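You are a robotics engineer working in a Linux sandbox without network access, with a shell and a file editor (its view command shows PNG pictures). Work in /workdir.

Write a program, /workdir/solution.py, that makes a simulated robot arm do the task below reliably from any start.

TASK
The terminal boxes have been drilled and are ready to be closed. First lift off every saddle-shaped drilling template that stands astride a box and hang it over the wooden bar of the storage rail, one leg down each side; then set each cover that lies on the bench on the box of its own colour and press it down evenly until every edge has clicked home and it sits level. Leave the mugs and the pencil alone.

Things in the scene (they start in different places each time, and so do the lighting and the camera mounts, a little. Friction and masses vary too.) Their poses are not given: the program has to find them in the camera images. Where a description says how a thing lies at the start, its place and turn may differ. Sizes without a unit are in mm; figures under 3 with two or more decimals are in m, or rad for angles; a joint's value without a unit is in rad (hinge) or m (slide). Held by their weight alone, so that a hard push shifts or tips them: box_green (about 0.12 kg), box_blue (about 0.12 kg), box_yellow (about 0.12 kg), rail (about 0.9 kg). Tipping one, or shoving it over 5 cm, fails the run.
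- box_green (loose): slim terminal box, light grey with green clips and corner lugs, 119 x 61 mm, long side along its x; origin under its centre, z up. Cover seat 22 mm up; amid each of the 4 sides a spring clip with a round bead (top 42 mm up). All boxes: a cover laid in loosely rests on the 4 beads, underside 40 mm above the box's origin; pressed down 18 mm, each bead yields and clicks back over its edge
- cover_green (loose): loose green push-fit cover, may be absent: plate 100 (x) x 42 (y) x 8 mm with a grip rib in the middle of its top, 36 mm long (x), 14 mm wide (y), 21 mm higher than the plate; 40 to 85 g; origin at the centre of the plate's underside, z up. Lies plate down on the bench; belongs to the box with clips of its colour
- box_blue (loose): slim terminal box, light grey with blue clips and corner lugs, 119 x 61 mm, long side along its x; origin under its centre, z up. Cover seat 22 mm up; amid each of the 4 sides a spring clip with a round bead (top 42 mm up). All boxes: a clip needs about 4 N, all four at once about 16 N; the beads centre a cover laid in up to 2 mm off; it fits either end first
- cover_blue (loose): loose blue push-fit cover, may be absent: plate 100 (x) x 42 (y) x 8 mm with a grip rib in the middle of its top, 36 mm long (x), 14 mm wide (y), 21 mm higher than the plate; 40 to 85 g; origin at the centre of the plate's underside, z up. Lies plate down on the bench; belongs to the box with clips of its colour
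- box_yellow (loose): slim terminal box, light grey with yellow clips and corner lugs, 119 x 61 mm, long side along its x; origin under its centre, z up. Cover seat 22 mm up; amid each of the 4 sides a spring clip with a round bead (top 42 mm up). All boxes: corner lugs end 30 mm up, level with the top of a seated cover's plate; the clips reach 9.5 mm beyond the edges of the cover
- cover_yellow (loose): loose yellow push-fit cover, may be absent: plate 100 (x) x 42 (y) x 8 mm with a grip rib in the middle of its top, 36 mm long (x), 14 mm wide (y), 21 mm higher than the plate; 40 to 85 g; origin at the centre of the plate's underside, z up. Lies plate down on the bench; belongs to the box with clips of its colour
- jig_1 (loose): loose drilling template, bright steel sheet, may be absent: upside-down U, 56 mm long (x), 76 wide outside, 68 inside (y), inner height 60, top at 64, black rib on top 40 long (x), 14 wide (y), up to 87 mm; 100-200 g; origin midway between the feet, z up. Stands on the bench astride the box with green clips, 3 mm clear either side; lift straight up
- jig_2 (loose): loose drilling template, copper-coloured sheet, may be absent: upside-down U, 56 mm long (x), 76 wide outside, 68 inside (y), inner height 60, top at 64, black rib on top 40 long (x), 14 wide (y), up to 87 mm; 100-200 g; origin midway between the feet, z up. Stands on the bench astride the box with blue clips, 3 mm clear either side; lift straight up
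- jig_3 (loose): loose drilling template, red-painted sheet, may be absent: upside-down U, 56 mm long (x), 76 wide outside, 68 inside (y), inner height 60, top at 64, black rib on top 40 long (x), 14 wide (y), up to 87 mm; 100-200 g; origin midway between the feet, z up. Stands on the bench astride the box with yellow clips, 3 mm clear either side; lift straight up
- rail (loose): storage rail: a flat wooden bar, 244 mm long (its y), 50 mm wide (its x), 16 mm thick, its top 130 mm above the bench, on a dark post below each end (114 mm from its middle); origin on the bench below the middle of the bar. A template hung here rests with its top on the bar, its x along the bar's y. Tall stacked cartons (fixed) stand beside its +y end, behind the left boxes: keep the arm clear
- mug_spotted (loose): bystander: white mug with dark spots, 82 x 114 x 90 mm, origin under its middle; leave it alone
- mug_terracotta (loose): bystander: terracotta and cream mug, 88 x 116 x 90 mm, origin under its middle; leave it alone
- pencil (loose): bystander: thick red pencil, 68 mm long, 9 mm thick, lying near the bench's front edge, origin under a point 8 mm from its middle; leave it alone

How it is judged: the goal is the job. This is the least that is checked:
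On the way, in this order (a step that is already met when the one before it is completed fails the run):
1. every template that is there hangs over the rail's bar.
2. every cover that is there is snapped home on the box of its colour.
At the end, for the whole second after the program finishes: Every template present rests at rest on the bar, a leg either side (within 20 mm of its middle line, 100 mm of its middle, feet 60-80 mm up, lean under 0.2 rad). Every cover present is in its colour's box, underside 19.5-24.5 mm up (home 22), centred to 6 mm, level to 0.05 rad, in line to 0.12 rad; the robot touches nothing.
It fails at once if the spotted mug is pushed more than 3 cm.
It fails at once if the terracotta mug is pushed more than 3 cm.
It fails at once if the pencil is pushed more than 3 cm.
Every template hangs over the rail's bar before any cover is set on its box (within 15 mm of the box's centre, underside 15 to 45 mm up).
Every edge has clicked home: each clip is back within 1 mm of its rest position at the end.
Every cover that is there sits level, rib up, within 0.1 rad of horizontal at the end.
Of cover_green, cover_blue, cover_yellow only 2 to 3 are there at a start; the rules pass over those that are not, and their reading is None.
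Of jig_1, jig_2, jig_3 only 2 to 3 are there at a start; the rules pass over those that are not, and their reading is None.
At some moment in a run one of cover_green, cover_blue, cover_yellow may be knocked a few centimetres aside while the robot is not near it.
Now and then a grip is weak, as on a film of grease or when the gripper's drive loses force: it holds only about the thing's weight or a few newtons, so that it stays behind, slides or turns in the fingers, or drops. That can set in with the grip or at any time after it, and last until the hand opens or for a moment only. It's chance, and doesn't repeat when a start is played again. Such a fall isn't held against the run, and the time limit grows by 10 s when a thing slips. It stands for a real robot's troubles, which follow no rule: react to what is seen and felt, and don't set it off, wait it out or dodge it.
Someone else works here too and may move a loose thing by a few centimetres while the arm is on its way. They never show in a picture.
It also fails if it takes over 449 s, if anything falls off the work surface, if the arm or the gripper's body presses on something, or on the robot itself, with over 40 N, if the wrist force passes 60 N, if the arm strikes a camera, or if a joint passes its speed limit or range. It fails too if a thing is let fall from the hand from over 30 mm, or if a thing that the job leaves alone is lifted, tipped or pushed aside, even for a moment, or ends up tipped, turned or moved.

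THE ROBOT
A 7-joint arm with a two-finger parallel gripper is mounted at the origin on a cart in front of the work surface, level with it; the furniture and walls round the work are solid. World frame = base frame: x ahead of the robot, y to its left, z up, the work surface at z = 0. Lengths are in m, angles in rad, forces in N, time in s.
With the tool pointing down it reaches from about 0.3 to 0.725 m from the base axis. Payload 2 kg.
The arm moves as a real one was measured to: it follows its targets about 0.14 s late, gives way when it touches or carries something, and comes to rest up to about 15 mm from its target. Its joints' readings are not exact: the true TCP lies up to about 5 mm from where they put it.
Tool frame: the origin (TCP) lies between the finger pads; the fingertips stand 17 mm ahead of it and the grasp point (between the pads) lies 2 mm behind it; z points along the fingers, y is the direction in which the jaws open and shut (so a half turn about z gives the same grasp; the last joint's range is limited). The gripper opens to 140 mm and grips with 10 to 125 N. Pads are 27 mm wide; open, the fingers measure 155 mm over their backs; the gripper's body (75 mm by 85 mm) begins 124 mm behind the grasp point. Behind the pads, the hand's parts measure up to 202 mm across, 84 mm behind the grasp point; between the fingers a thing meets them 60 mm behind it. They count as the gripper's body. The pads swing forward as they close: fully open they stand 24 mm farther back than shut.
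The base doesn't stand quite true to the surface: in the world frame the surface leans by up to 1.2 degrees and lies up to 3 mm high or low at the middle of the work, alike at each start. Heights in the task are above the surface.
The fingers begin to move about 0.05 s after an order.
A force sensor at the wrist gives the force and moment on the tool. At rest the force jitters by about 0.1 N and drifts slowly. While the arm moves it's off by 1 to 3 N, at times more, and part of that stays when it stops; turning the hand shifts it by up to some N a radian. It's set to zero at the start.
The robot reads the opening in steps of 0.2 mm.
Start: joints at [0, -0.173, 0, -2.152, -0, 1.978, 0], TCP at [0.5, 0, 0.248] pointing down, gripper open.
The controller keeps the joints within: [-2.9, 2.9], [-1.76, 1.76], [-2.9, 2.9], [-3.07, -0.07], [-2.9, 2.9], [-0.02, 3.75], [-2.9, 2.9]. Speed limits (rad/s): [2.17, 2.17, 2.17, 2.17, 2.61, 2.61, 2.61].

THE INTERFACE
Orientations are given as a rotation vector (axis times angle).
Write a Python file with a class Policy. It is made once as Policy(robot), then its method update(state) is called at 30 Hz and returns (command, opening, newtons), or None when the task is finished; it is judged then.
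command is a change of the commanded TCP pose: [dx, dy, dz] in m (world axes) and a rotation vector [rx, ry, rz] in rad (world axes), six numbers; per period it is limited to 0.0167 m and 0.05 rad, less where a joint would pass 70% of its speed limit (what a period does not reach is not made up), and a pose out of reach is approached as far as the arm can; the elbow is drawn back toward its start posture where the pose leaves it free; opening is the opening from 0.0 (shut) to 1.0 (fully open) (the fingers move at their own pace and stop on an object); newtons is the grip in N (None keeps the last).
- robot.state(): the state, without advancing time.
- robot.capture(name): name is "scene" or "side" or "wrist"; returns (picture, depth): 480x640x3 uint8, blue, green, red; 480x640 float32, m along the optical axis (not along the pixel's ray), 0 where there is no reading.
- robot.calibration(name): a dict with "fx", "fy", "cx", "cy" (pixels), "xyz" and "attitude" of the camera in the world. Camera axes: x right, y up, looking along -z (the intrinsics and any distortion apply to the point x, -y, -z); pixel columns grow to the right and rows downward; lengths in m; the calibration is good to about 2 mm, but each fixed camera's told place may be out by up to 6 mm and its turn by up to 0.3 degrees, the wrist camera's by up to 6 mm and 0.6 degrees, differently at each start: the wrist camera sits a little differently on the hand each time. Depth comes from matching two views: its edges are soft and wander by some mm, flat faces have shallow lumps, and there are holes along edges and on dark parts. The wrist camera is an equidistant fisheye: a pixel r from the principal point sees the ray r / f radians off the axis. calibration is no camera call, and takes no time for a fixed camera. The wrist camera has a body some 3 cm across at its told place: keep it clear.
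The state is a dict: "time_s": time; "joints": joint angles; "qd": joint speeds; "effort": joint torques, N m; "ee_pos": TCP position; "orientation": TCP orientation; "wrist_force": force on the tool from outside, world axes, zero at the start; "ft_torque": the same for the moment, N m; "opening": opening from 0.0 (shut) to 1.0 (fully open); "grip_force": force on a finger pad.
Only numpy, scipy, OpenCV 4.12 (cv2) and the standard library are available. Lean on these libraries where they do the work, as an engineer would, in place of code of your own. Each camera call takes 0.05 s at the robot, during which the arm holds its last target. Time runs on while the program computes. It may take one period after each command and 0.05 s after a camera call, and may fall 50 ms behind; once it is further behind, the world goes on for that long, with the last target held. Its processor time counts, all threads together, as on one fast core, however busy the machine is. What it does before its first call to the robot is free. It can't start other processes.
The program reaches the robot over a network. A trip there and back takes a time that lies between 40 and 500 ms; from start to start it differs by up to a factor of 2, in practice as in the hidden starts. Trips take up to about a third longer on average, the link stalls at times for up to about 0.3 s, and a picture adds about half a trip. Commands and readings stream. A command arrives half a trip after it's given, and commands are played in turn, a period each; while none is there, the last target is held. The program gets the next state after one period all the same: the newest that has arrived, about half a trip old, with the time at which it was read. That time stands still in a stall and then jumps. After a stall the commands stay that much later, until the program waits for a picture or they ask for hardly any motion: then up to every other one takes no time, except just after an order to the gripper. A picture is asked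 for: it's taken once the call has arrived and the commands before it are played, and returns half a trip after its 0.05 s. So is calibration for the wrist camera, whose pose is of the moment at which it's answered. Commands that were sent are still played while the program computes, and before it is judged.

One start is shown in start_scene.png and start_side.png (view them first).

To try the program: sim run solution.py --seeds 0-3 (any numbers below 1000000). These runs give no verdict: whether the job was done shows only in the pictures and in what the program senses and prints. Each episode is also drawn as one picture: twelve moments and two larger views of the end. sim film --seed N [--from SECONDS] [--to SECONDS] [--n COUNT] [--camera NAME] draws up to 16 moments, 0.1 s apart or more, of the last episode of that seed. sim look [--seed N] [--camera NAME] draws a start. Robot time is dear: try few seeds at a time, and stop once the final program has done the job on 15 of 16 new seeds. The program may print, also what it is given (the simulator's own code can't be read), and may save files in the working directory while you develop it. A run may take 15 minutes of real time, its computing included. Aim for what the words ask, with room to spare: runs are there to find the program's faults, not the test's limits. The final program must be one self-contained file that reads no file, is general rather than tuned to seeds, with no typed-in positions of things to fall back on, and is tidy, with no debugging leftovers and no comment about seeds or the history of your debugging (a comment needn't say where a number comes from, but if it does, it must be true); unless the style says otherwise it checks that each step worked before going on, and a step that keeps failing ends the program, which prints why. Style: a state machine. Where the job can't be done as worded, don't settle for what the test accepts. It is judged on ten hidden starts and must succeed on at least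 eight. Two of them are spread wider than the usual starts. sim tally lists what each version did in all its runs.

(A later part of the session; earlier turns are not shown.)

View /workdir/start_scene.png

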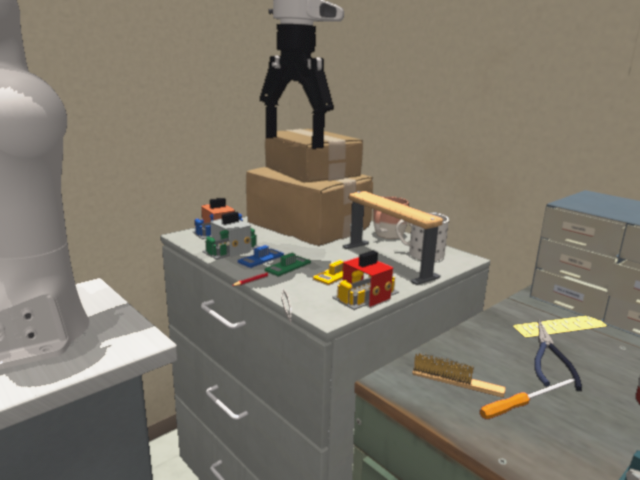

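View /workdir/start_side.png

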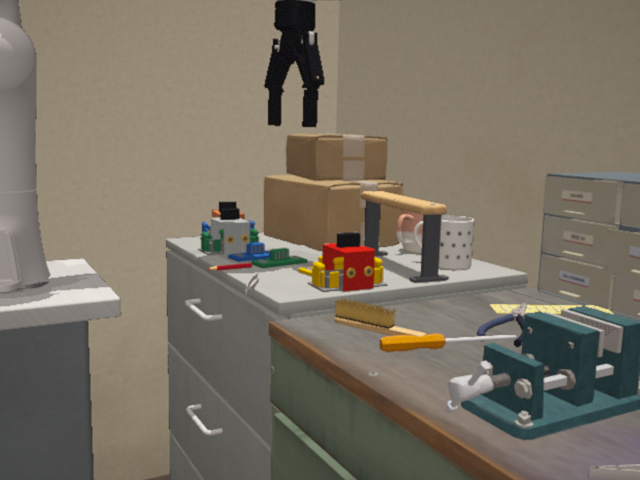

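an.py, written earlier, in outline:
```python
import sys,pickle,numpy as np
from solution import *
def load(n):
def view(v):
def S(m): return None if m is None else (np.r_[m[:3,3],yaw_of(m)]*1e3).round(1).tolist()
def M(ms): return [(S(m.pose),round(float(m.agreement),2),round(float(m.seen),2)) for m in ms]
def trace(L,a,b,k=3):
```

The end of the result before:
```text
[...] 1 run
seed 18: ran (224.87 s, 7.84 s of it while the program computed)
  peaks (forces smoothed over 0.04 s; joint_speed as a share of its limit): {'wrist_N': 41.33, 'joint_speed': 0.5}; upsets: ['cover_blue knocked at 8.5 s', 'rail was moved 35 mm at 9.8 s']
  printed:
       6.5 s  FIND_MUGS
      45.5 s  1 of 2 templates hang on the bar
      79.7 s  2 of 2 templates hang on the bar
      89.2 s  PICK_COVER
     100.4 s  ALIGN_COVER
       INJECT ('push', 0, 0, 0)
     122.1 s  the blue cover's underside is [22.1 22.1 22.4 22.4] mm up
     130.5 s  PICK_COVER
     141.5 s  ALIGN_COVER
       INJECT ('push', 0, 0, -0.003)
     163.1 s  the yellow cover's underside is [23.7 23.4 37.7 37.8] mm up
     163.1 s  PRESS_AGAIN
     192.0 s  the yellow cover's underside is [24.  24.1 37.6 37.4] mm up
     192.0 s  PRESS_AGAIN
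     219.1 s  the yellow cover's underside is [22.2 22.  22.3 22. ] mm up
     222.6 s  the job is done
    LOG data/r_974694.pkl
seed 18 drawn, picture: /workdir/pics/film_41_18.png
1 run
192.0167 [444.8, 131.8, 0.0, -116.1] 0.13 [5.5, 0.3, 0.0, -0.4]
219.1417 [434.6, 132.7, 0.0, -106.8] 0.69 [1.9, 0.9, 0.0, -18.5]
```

```bash
cd /workdir && python3 an.py 531546 s 104 148; python3 - <<'E'
from an import *
L,V,T=load(531546)
for t in T:
    if 100<t[0]<150: print(t)
for v in V:
    if 70<v['t']<150 and v['last'][:4] in('HANG','INSP'):
        w,s=view(v); m=s.search(BAR,near=v['rail'])[0]; r=facing(m.pose,np.pi/2)
        print(v['t'],v['last'],S(v['rail']),S(r),round(m.agreement,2),round(m.seen,2))
        print('     ',[(S(inv(r)@facing(x.pose,1.5)),round(float(x.agreement),2),round(float(x.seen),2)) for x in s.search(TEMPLATE,count=3,base=HUNG_FEET,near=r,within=.12)])
E
```

View /workdir/pics/a.png

```text
(109.5167, 'INSPECT_RAIL')
(112.2667, '2 of 3 templates hang on the bar')
(112.2667, 'PICK_TEMPLATE')
(126.6833, 'CARRY_TEMPLATE')
(129.1917, 'HANG_TEMPLATE')
(138.0833, 'a leg meets something 140 mm up')
(140.025, 'HANG_TEMPLATE')
(149.55, 'a leg meets something 140 mm up')
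77.3667 INSPECT_RAIL [712.9, -133.6, 0.0, 1491.5] [710.3, -133.1, 0.0, 1486.9] 0.95 0.5
      [([-29.2, 6.3, 70.0, -22.8], 0.73, 0.71), ([37.7, -0.2, 70.0, -15.8], 0.72, 0.69), ([-73.1, -1.8, 70.0, -1498.3], 0.48, 0.65)]
99.725 HANG_TEMPLATE [710.3, -133.1, 0.0, 1487.0] [710.6, -133.7, 0.0, 1488.5] 0.96 0.51
      [([38.3, 0.2, 70.0, -0.6], 0.74, 0.7), ([-28.5, 6.5, 70.0, 9.8], 0.74, 0.69), ([-73.6, 2.4, 70.0, 1580.6], 0.47, 0.65)]
104.05 HANG_TEMPLATE [710.6, -133.7, 0.0, 1488.3] [713.1, -135.2, 0.0, 1488.4] 0.92 0.09
      [([36.1, -0.0, 70.0, -46.8], 0.96, 0.25), ([33.3, -48.0, 70.0, -74.4], 0.96, 0.2), ([-78.1, 2.6, 70.0, 1382.5], 0.63, 0.16)]
112.2667 INSPECT_RAIL [712.7, -135.1, 0.0, 1488.3] [707.2, -133.9, 0.0, 1453.5] 0.88 0.29
      [([38.9, -1.8, 70.0, 43.5], 0.72, 0.68), ([-89.3, 0.7, 70.0, 87.7], 0.81, 0.68), ([73.8, 1.0, 70.0, -1440.9], 0.42, 0.61)]
130.4833 HANG_TEMPLATE [707.3, -133.9, 0.0, 1453.7] [710.8, -133.3, 0.0, 1494.2] 0.97 0.51
      [([46.4, 2.7, 70.0, -191.6], 0.75, 0.7), ([-90.8, 7.6, 70.0, 45.5], 0.82, 0.68), ([0.3, 1.5, 70.0, 1414.0], 0.49, 0.7)]
133.3583 HANG_TEMPLATE [710.8, -133.3, 0.0, 1494.3] [713.1, -133.2, 0.0, 1494.6] 0.86 0.12
      [([-91.2, 7.7, 70.0, 23.8], 0.79, 0.71), ([-82.5, 3.2, 70.0, 1256.0], 0.53, 0.7), ([57.0, 11.3, 70.0, 227.5], 0.86, 0.06)]
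138.0833 HANG_TEMPLATE [713.1, -133.2, 0.0, 1494.3] [713.0, -134.0, 0.0, 1486.2] 0.9 0.15
      [([-90.6, 7.3, 70.0, 29.1], 0.79, 0.71), ([-43.8, -4.9, 70.0, 1405.7], 0.51, 0.38), ([70.1, 6.6, 70.0, 475.5], 0.85, 0.12)]
141.3 HANG_TEMPLATE [713.1, -133.2, 0.0, 1494.3] [710.7, -134.0, 0.0, 1492.3] 0.97 0.52
      [([47.0, 2.6, 70.0, -183.6], 0.76, 0.71), ([-90.5, 7.0, 70.0, 19.3], 0.8, 0.67), ([5.5, -2.8, 70.0, -1545.7], 0.48, 0.69)]
144.1083 HANG_TEMPLATE [710.7, -134.0, 0.0, 1492.7] [711.9, -133.0, 0.0, 1500.8] 0.87 0.12
      [([-91.6, 7.3, 70.0, 29.8], 0.8, 0.71), ([-85.3, 3.1, 70.0, 1269.4], 0.53, 0.71), ([57.9, 2.7, 70.0, -624.5], 0.84, 0.07)]
149.55 HANG_TEMPLATE [712.0, -133.0, 0.0, 1492.7] [713.1, -133.6, 0.0, 1489.0] 0.88 0.15
      [([-90.6, 7.6, 70.0, 23.5], 0.79, 0.71), ([-45.4, -4.7, 70.0, 1414.7], 0.52, 0.38), ([68.2, 6.7, 70.0, 490.0], 0.89, 0.12)]
```

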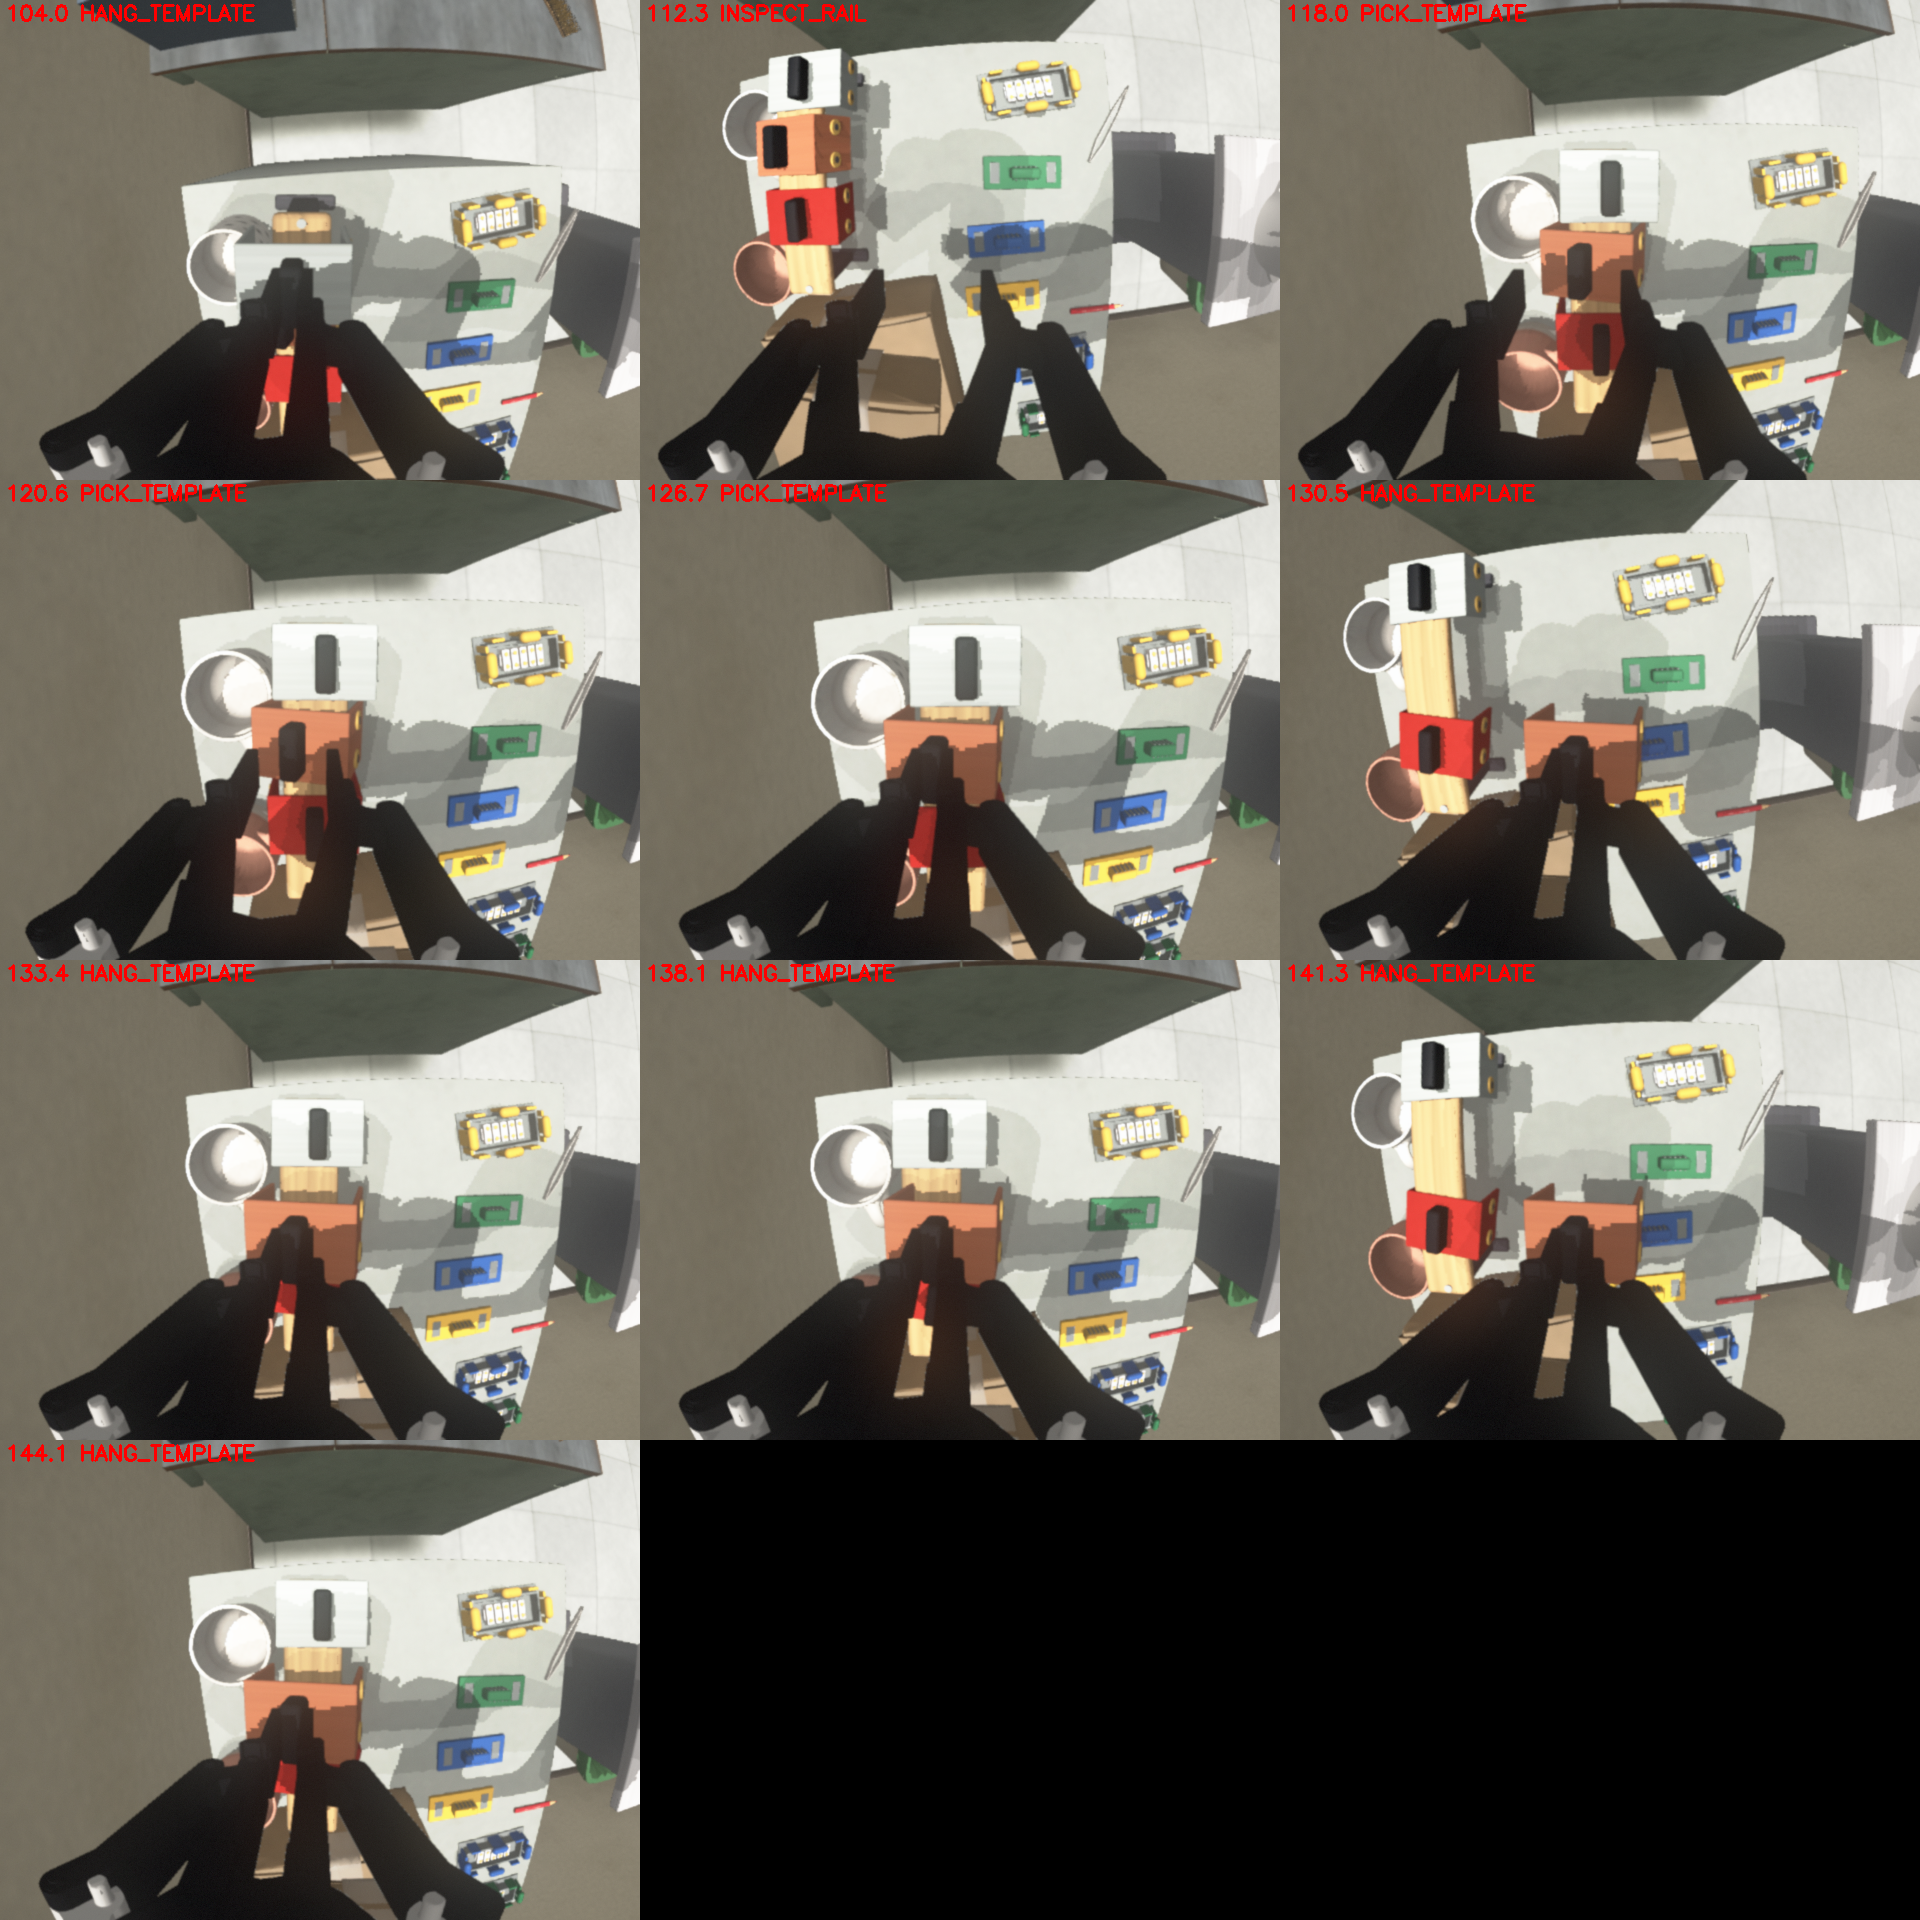

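```bash
cd /workdir && python3 an.py 531546 t 101.5 111 5 | cut -c1-190; sim film --seed 16 --from 102 --to 111 --n 12 --camera side
```

View /workdir/pics/part_5_16.png

```text
101.52 p [ 671.9 -203.1  231.2] err [ 31.2 -25.1   5.4  13.5 -21.1   0.0] bias [0.0 0.0 0.0 0.0 0.0 0.0] F [ 1.7  2.3 -1.1] gap 10.9 61
101.68 p [ 688.5 -219.5  230.5] err [ 14.7  -8.7   6.0  15.9 -21.5   0.4] bias [0.0 0.0 0.0 0.0 0.0 0.0] F [ 3.0  2.5 -2.7] gap 10.9 61
101.86 p [ 700.5 -228.8  228.6] err [  2.7   0.6   8.0  17.2 -18.7   0.6] bias [0.0 0.0 0.0 0.0 0.0 0.0] F [ 2.7  2.5 -1.6] gap 10.9 61
102.03 p [ 705.6 -230.3  227.4] err [ -2.4   2.1   9.2  16.1 -14.6  -0.2] bias [0.0 0.0 0.0 0.0 0.0 0.0] F [ 3.0  2.8 -2.1] gap 10.9 61
102.18 p [ 707.1 -229.1  228.4] err [ -4.0   0.9   8.2  14.1 -11.1  -2.0] bias [0.0 0.0 0.0 0.0 0.0 0.0] F [ 2.9  2.2 -1.2] gap 10.9 61
102.36 p [ 707.8 -228.1  228.8] err [-4.6 -0.1  7.8 11.4 -9.2 -3.1] bias [0.0 0.0 0.0 0.0 0.0 0.0] F [ 2.7  2.7 -1.8] gap 10.9 61
102.53 p [ 707.9 -227.7  228.7] err [-4.7 -0.5  7.9  8.6 -8.4 -3.3] bias [0.0 0.0 0.0 0.0 0.0 0.0] F [ 2.6  3.0 -1.9] gap 10.9 61
102.67 p [ 708.0 -227.3  228.7] err [-4.9 -0.9  7.9  6.2 -7.7 -3.6] bias [0.0 0.0 0.0 0.0 0.0 0.0] F [ 2.7  2.5 -1.6] gap 10.9 61
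102.86 p [ 708.3 -226.6  228.6] err [-5.1 -1.6  8.0  3.4 -6.9 -4.0] bias [0.0 0.0 0.0 0.0 0.0 0.0] F [ 2.8  2.8 -1.6] gap 10.9 61
103.02 p [ 708.4 -226.2  228.5] err [-5.2 -2.0  8.1  1.4 -6.3 -4.4] bias [0.0 0.0 0.0 0.0 0.0 0.0] F [ 2.6  2.5 -1.7] gap 10.9 61
103.19 p [ 708.6 -225.7  228.5] err [-5.4 -2.5  8.1 -0.8 -5.7 -4.8] bias [0.0 0.0 0.0 0.0 0.0 0.0] F [ 2.5  2.6 -1.9] gap 10.9 61
103.36 p [ 708.7 -225.3  228.4] err [-5.5 -2.9  8.1 -2.7 -5.1 -5.1] bias [0.0 0.0 0.0 0.0 0.0 0.0] F [ 2.4  2.6 -1.7] gap 10.9 61
103.53 p [ 708.8 -224.9  228.4] err [-5.6 -3.3  8.2 -4.4 -4.7 -5.4] bias [0.0 0.0 0.0 0.0 0.0 0.0] F [ 2.7  2.8 -1.5] gap 10.9 61
104.17 p [ 709.0 -224.1  228.3] err [-6.5 -4.2  6.3 -8.0 -3.8 -6.4] bias [-0.5 -0.5  0.5 -0.4 -0.2 -0.8] F [ 2.6  2.9 -1.5] gap 10.9 61
104.35 p [ 709.0 -224.1  228.3] err [-9.2 -4.7 -1.2 -8.1 -4.2 -6.4] bias [-1.4 -1.4  1.4 -0.9 -0.4 -2.2] F [ 2.4  2.9 -1.5] gap 10.9 61
104.52 p [ 709.1 -224.7  228.1] err [-9.9 -4.3 -3.0 -7.8 -3.4 -5.7] bias [-2.2 -2.2  2.2 -1.5 -0.7 -3.5] F [ 2.7  3.1 -1.0] gap 10.9 61
104.68 p [ 708.7 -227.2  224.4] err [-9.5 -1.8  0.7 -5.7  0.2 -2.3] bias [-3.1 -2.7  3.1 -2.0 -0.7 -4.3] F [ 2.5  2.1 -1.4] gap 10.9 61
104.85 p [ 705.8 -229.2  219.1] err [-6.7  0.2  6.0 -5.1 -1.7  0.9] bias [-3.9 -2.7  3.9 -2.4 -0.7 -4.3] F [ 2.1  2.4 -2.3] gap 10.9 61
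105.02 p [ 703.5 -229.6  218.8] err [-4.3  0.5  6.4 -4.8 -3.5  1.7] bias [-4.8 -2.6  4.8 -2.8 -1.0 -4.0] F [ 2.5  2.9 -2.1] gap 10.9 61
105.17 p [ 702.3 -229.4  220.6] err [-3.1  0.4  4.5 -3.7 -3.2  1.1] bias [-5.5 -2.6  5.6 -3.1 -1.2 -3.7] F [ 2.9  2.6 -1.4] gap 10.9 61
105.34 p [ 701.2 -229.3  222.0] err [-2.1  0.3  3.2 -2.4 -3.0  0.5] bias [-6.0 -2.5  6.4 -3.3 -1.4 -3.6] F [ 2.6  2.6 -1.7] gap 10.9 61
105.51 p [ 700.3 -229.4  222.7] err [-1.1  0.4 -1.2 -1.2 -3.1 -0.0] bias [-6.4 -2.4  6.4 -3.4 -1.7 -3.5] F [ 2.8  2.1 -1.9] gap 10.9 61
105.68 p [ 699.4 -229.5  223.3] err [-0.3  0.5 -5.5 -0.4 -3.4 -0.3] bias [-6.5 -2.3  6.4 -3.5 -1.9 -3.6] F [ 2.8  2.6 -1.4] gap 10.9 61
105.85 p [ 699.3 -229.5  222.6] err [-0.1  0.6 -8.5  0.3 -2.2 -0.6] bias [-6.5 -2.2  6.4 -3.5 -2.1 -3.7] F [ 2.6  2.4 -0.9] gap 10.9 61
106.02 p [ 699.2 -229.5  218.9] err [-0.0  0.7 -8.4  0.4 -2.0 -0.7] bias [-6.5 -2.1  6.4 -3.4 -2.3 -3.9] F [ 2.4  2.6 -2.3] gap 10.9 61
106.18 p [ 699.1 -229.4  214.5] err [ 0.0  0.6 -7.7  0.3 -2.2 -0.9] bias [-6.5 -2.0  6.4 -3.4 -2.4 -4.0] F [ 2.0  2.3 -1.4] gap 10.9 61
106.35 p [ 699.1 -229.2  210.5] err [ 0.0  0.4 -9.2  0.0 -2.2 -1.1] bias [-6.5 -1.9  6.4 -3.4 -2.6 -4.2] F [ 2.5  3.1 -1.2] gap 10.9 61
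106.51 p [ 699.1 -229.0  207.2] err [  0.1   0.3 -14.3  -0.3  -1.8  -1.2] bias [-6.5 -1.9  6.4 -3.4 -2.7 -4.5] F [ 2.7  2.3 -1.7] gap 10.9 61
106.68 p [ 699.1 -228.8  203.2] err [  0.0   0.2 -18.6  -0.4  -1.1  -1.2] bias [-6.5 -1.9  6.4 -3.4 -2.8 -4.7] F [ 2.5  2.8 -1.6] gap 10.9 61
106.85 p [ 699.4 -228.8  196.5] err [ -0.2   0.2 -20.3  -0.5  -0.1  -1.1] bias [-6.5 -1.9  6.4 -3.5 -2.9 -5.0] F [ 2.4  2.8 -1.1] gap 10.9 61
107.00 p [ 699.2 -228.6  188.8] err [ -0.1   0.1 -20.9  -0.8  -0.1  -0.9] bias [-6.6 -1.9  6.4 -3.5 -2.9 -5.2] F [ 2.7  2.9 -1.4] gap 10.9 61
107.17 p [ 698.8 -228.3  179.8] err [  0.4  -0.1 -18.3  -1.3  -0.4  -0.7] bias [-6.5 -1.9  6.4 -3.6 -2.9 -5.4] F [ 2.9  2.5 -1.7] gap 10.9 61
107.35 p [ 698.3 -227.9  171.5] err [  0.8  -0.5 -13.8  -1.6  -0.2  -0.7] bias [-6.4 -2.0  6.4 -3.7 -2.9 -5.5] F [ 2.6  2.2 -2.0] gap 10.9 61
107.52 p [ 697.7 -227.6  164.1] err [ 1.5 -0.8 -8.7 -1.7 -0.5 -0.8] bias [-6.1 -2.2  6.4 -3.8 -2.9 -5.6] F [ 2.1  2.7 -1.5] gap 10.9 61
107.67 p [ 697.3 -227.2  159.0] err [ 1.9 -1.1 -4.9 -1.8 -1.2 -1.1] bias [-5.8 -2.4  6.4 -4.0 -3.0 -5.8] F [ 2.7  2.1 -2.0] gap 10.9 61
107.85 p [ 697.4 -227.2  155.5] err [ 1.7 -1.1 -2.3 -1.7 -1.3 -1.3] bias [-5.4 -2.6  6.4 -4.1 -3.1 -6.1] F [ 3.2  2.2 -1.9] gap 10.9 61
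108.01 p [ 697.6 -227.4  154.1] err [ 1.5 -0.9 -1.4 -1.6 -1.2 -1.1] bias [-5.0 -2.9  6.4 -4.2 -3.2 -6.3] F [ 2.7  3.0 -1.5] gap 10.9 61
108.18 p [ 697.9 -227.5  153.7] err [ 1.2 -0.8 -1.0 -1.3 -0.6 -1.2] bias [-4.7 -3.0  6.4 -4.3 -3.2 -6.6] F [ 2.4  2.9 -1.1] gap 10.9 61
108.35 p [ 698.0 -227.5  153.7] err [ 1.1 -0.8 -1.0 -1.0 -0.3 -1.4] bias [-4.5 -3.2  6.4 -4.4 -3.3 -6.9] F [ 2.3  2.9 -0.9] gap 10.9 61
108.52 p [ 698.1 -227.6  153.7] err [ 1.0 -0.7  0.0 -0.8 -0.2 -1.5] bias [-4.5 -3.2  5.4 -4.4 -3.3 -6.9] F [ 2.3  3.1 -1.1] gap 10.9 61
108.67 p [ 698.4 -227.7  153.7] err [ 0.7 -0.6  0.0 -0.6  0.2 -1.6] bias [-4.5 -3.2  5.4 -4.4 -3.3 -6.9] F [ 2.3  3.0 -1.2] gap 10.9 61
108.85 p [ 699.0 -228.0  154.0] err [ 0.1 -0.3 -0.3 -0.2  1.3 -1.5] bias [-4.5 -3.2  5.4 -4.4 -3.3 -6.9] F [2.5 2.6 0.1] gap 33.4 0
109.02 p [ 700.1 -228.4  155.4] err [-1.0 -0.0  6.4  0.7  4.2 -1.5] bias [-4.5 -3.2  5.4 -4.4 -3.3 -6.9] F [2.2 3.2 0.3] gap 40.0 0
109.17 p [ 700.3 -228.4  155.7] err [-1.2 -0.1 25.4  0.9  4.8 -1.6] bias [-4.5 -3.2  5.4 -4.4 -3.3 -6.9] F [2.5 3.0 0.0] gap 40.0 0
109.33 p [ 700.2 -228.4  156.3] err [-1.0 -0.3 42.7  0.7  4.1 -1.6] bias [-4.5 -3.2  5.4 -4.4 -3.2 -7.1] F [ 2.3  2.5 -0.3] gap 40.0 0
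109.52 p [ 699.6 -228.5  166.1] err [-0.7 -0.1 38.5  0.1  0.7 -2.1] bias [-4.7 -3.2  5.4 -4.4 -3.0 -7.4] F [ 2.4  2.8 -1.3] gap 40.0 0
109.67 p [ 699.3 -228.5  184.3] err [-6.7  8.8 23.6  0.5  0.2 -1.9] bias [-4.4 -3.0  5.1 -4.1 -2.9 -7.0] F [ 2.2  2.4 -1.2] gap 40.0 0
109.84 p [ 699.3 -228.5  204.6] err [-21.3  29.0  11.1   2.0   3.4   2.0] bias [-3.8 -2.7  4.4 -3.6 -2.5 -6.1] F [2.1 2.7 0.3] gap 40.0 0
110.02 p [ 699.2 -228.0  209.3] err [-41.7  57.0  17.4   3.2   7.2   5.6] bias [-3.1 -2.1  3.5 -2.9 -2.0 -4.8] F [2.7 2.6 0.4] gap 60.0 0
110.17 p [ 695.5 -220.1  209.0] err [-61.4  81.6  30.2  -2.3   6.4   8.1] bias [-2.1 -1.5  2.5 -2.0 -1.4 -3.4] F [ 3.9  2.6 -1.2] gap 60.0 0
110.35 p [ 685.0 -198.6  215.9] err [-73.5  91.5  35.5  -9.1   6.5   9.0] bias [-1.3 -0.9  1.5 -1.2 -0.8 -2.0] F [ 3.9  2.4 -1.0] gap 60.0 0
110.52 p [ 667.4 -165.8  229.7] err [-74.4  84.4  31.6 -12.3   4.2   7.1] bias [-0.6 -0.4  0.6 -0.5 -0.4 -0.9] F [ 2.2  2.8 -1.5] gap 60.0 0
110.68 p [ 644.3 -128.8  244.5] err [-62.8  63.3  22.9 -14.1   0.3   3.9] bias [-0.1 -0.1  0.1 -0.1 -0.1 -0.2] F [ 3.0  2.9 -0.6] gap 60.0 0
110.85 p [620.1 -95.9 256.7] err [-41.5  34.5  12.3 -14.7  -3.0   1.2] bias [-0.0  0.0  0.0 -0.0 -0.0  0.0] F [3.1 2.7 0.2] gap 60.0 0
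picture: /workdir/pics/part_5_16.png
```

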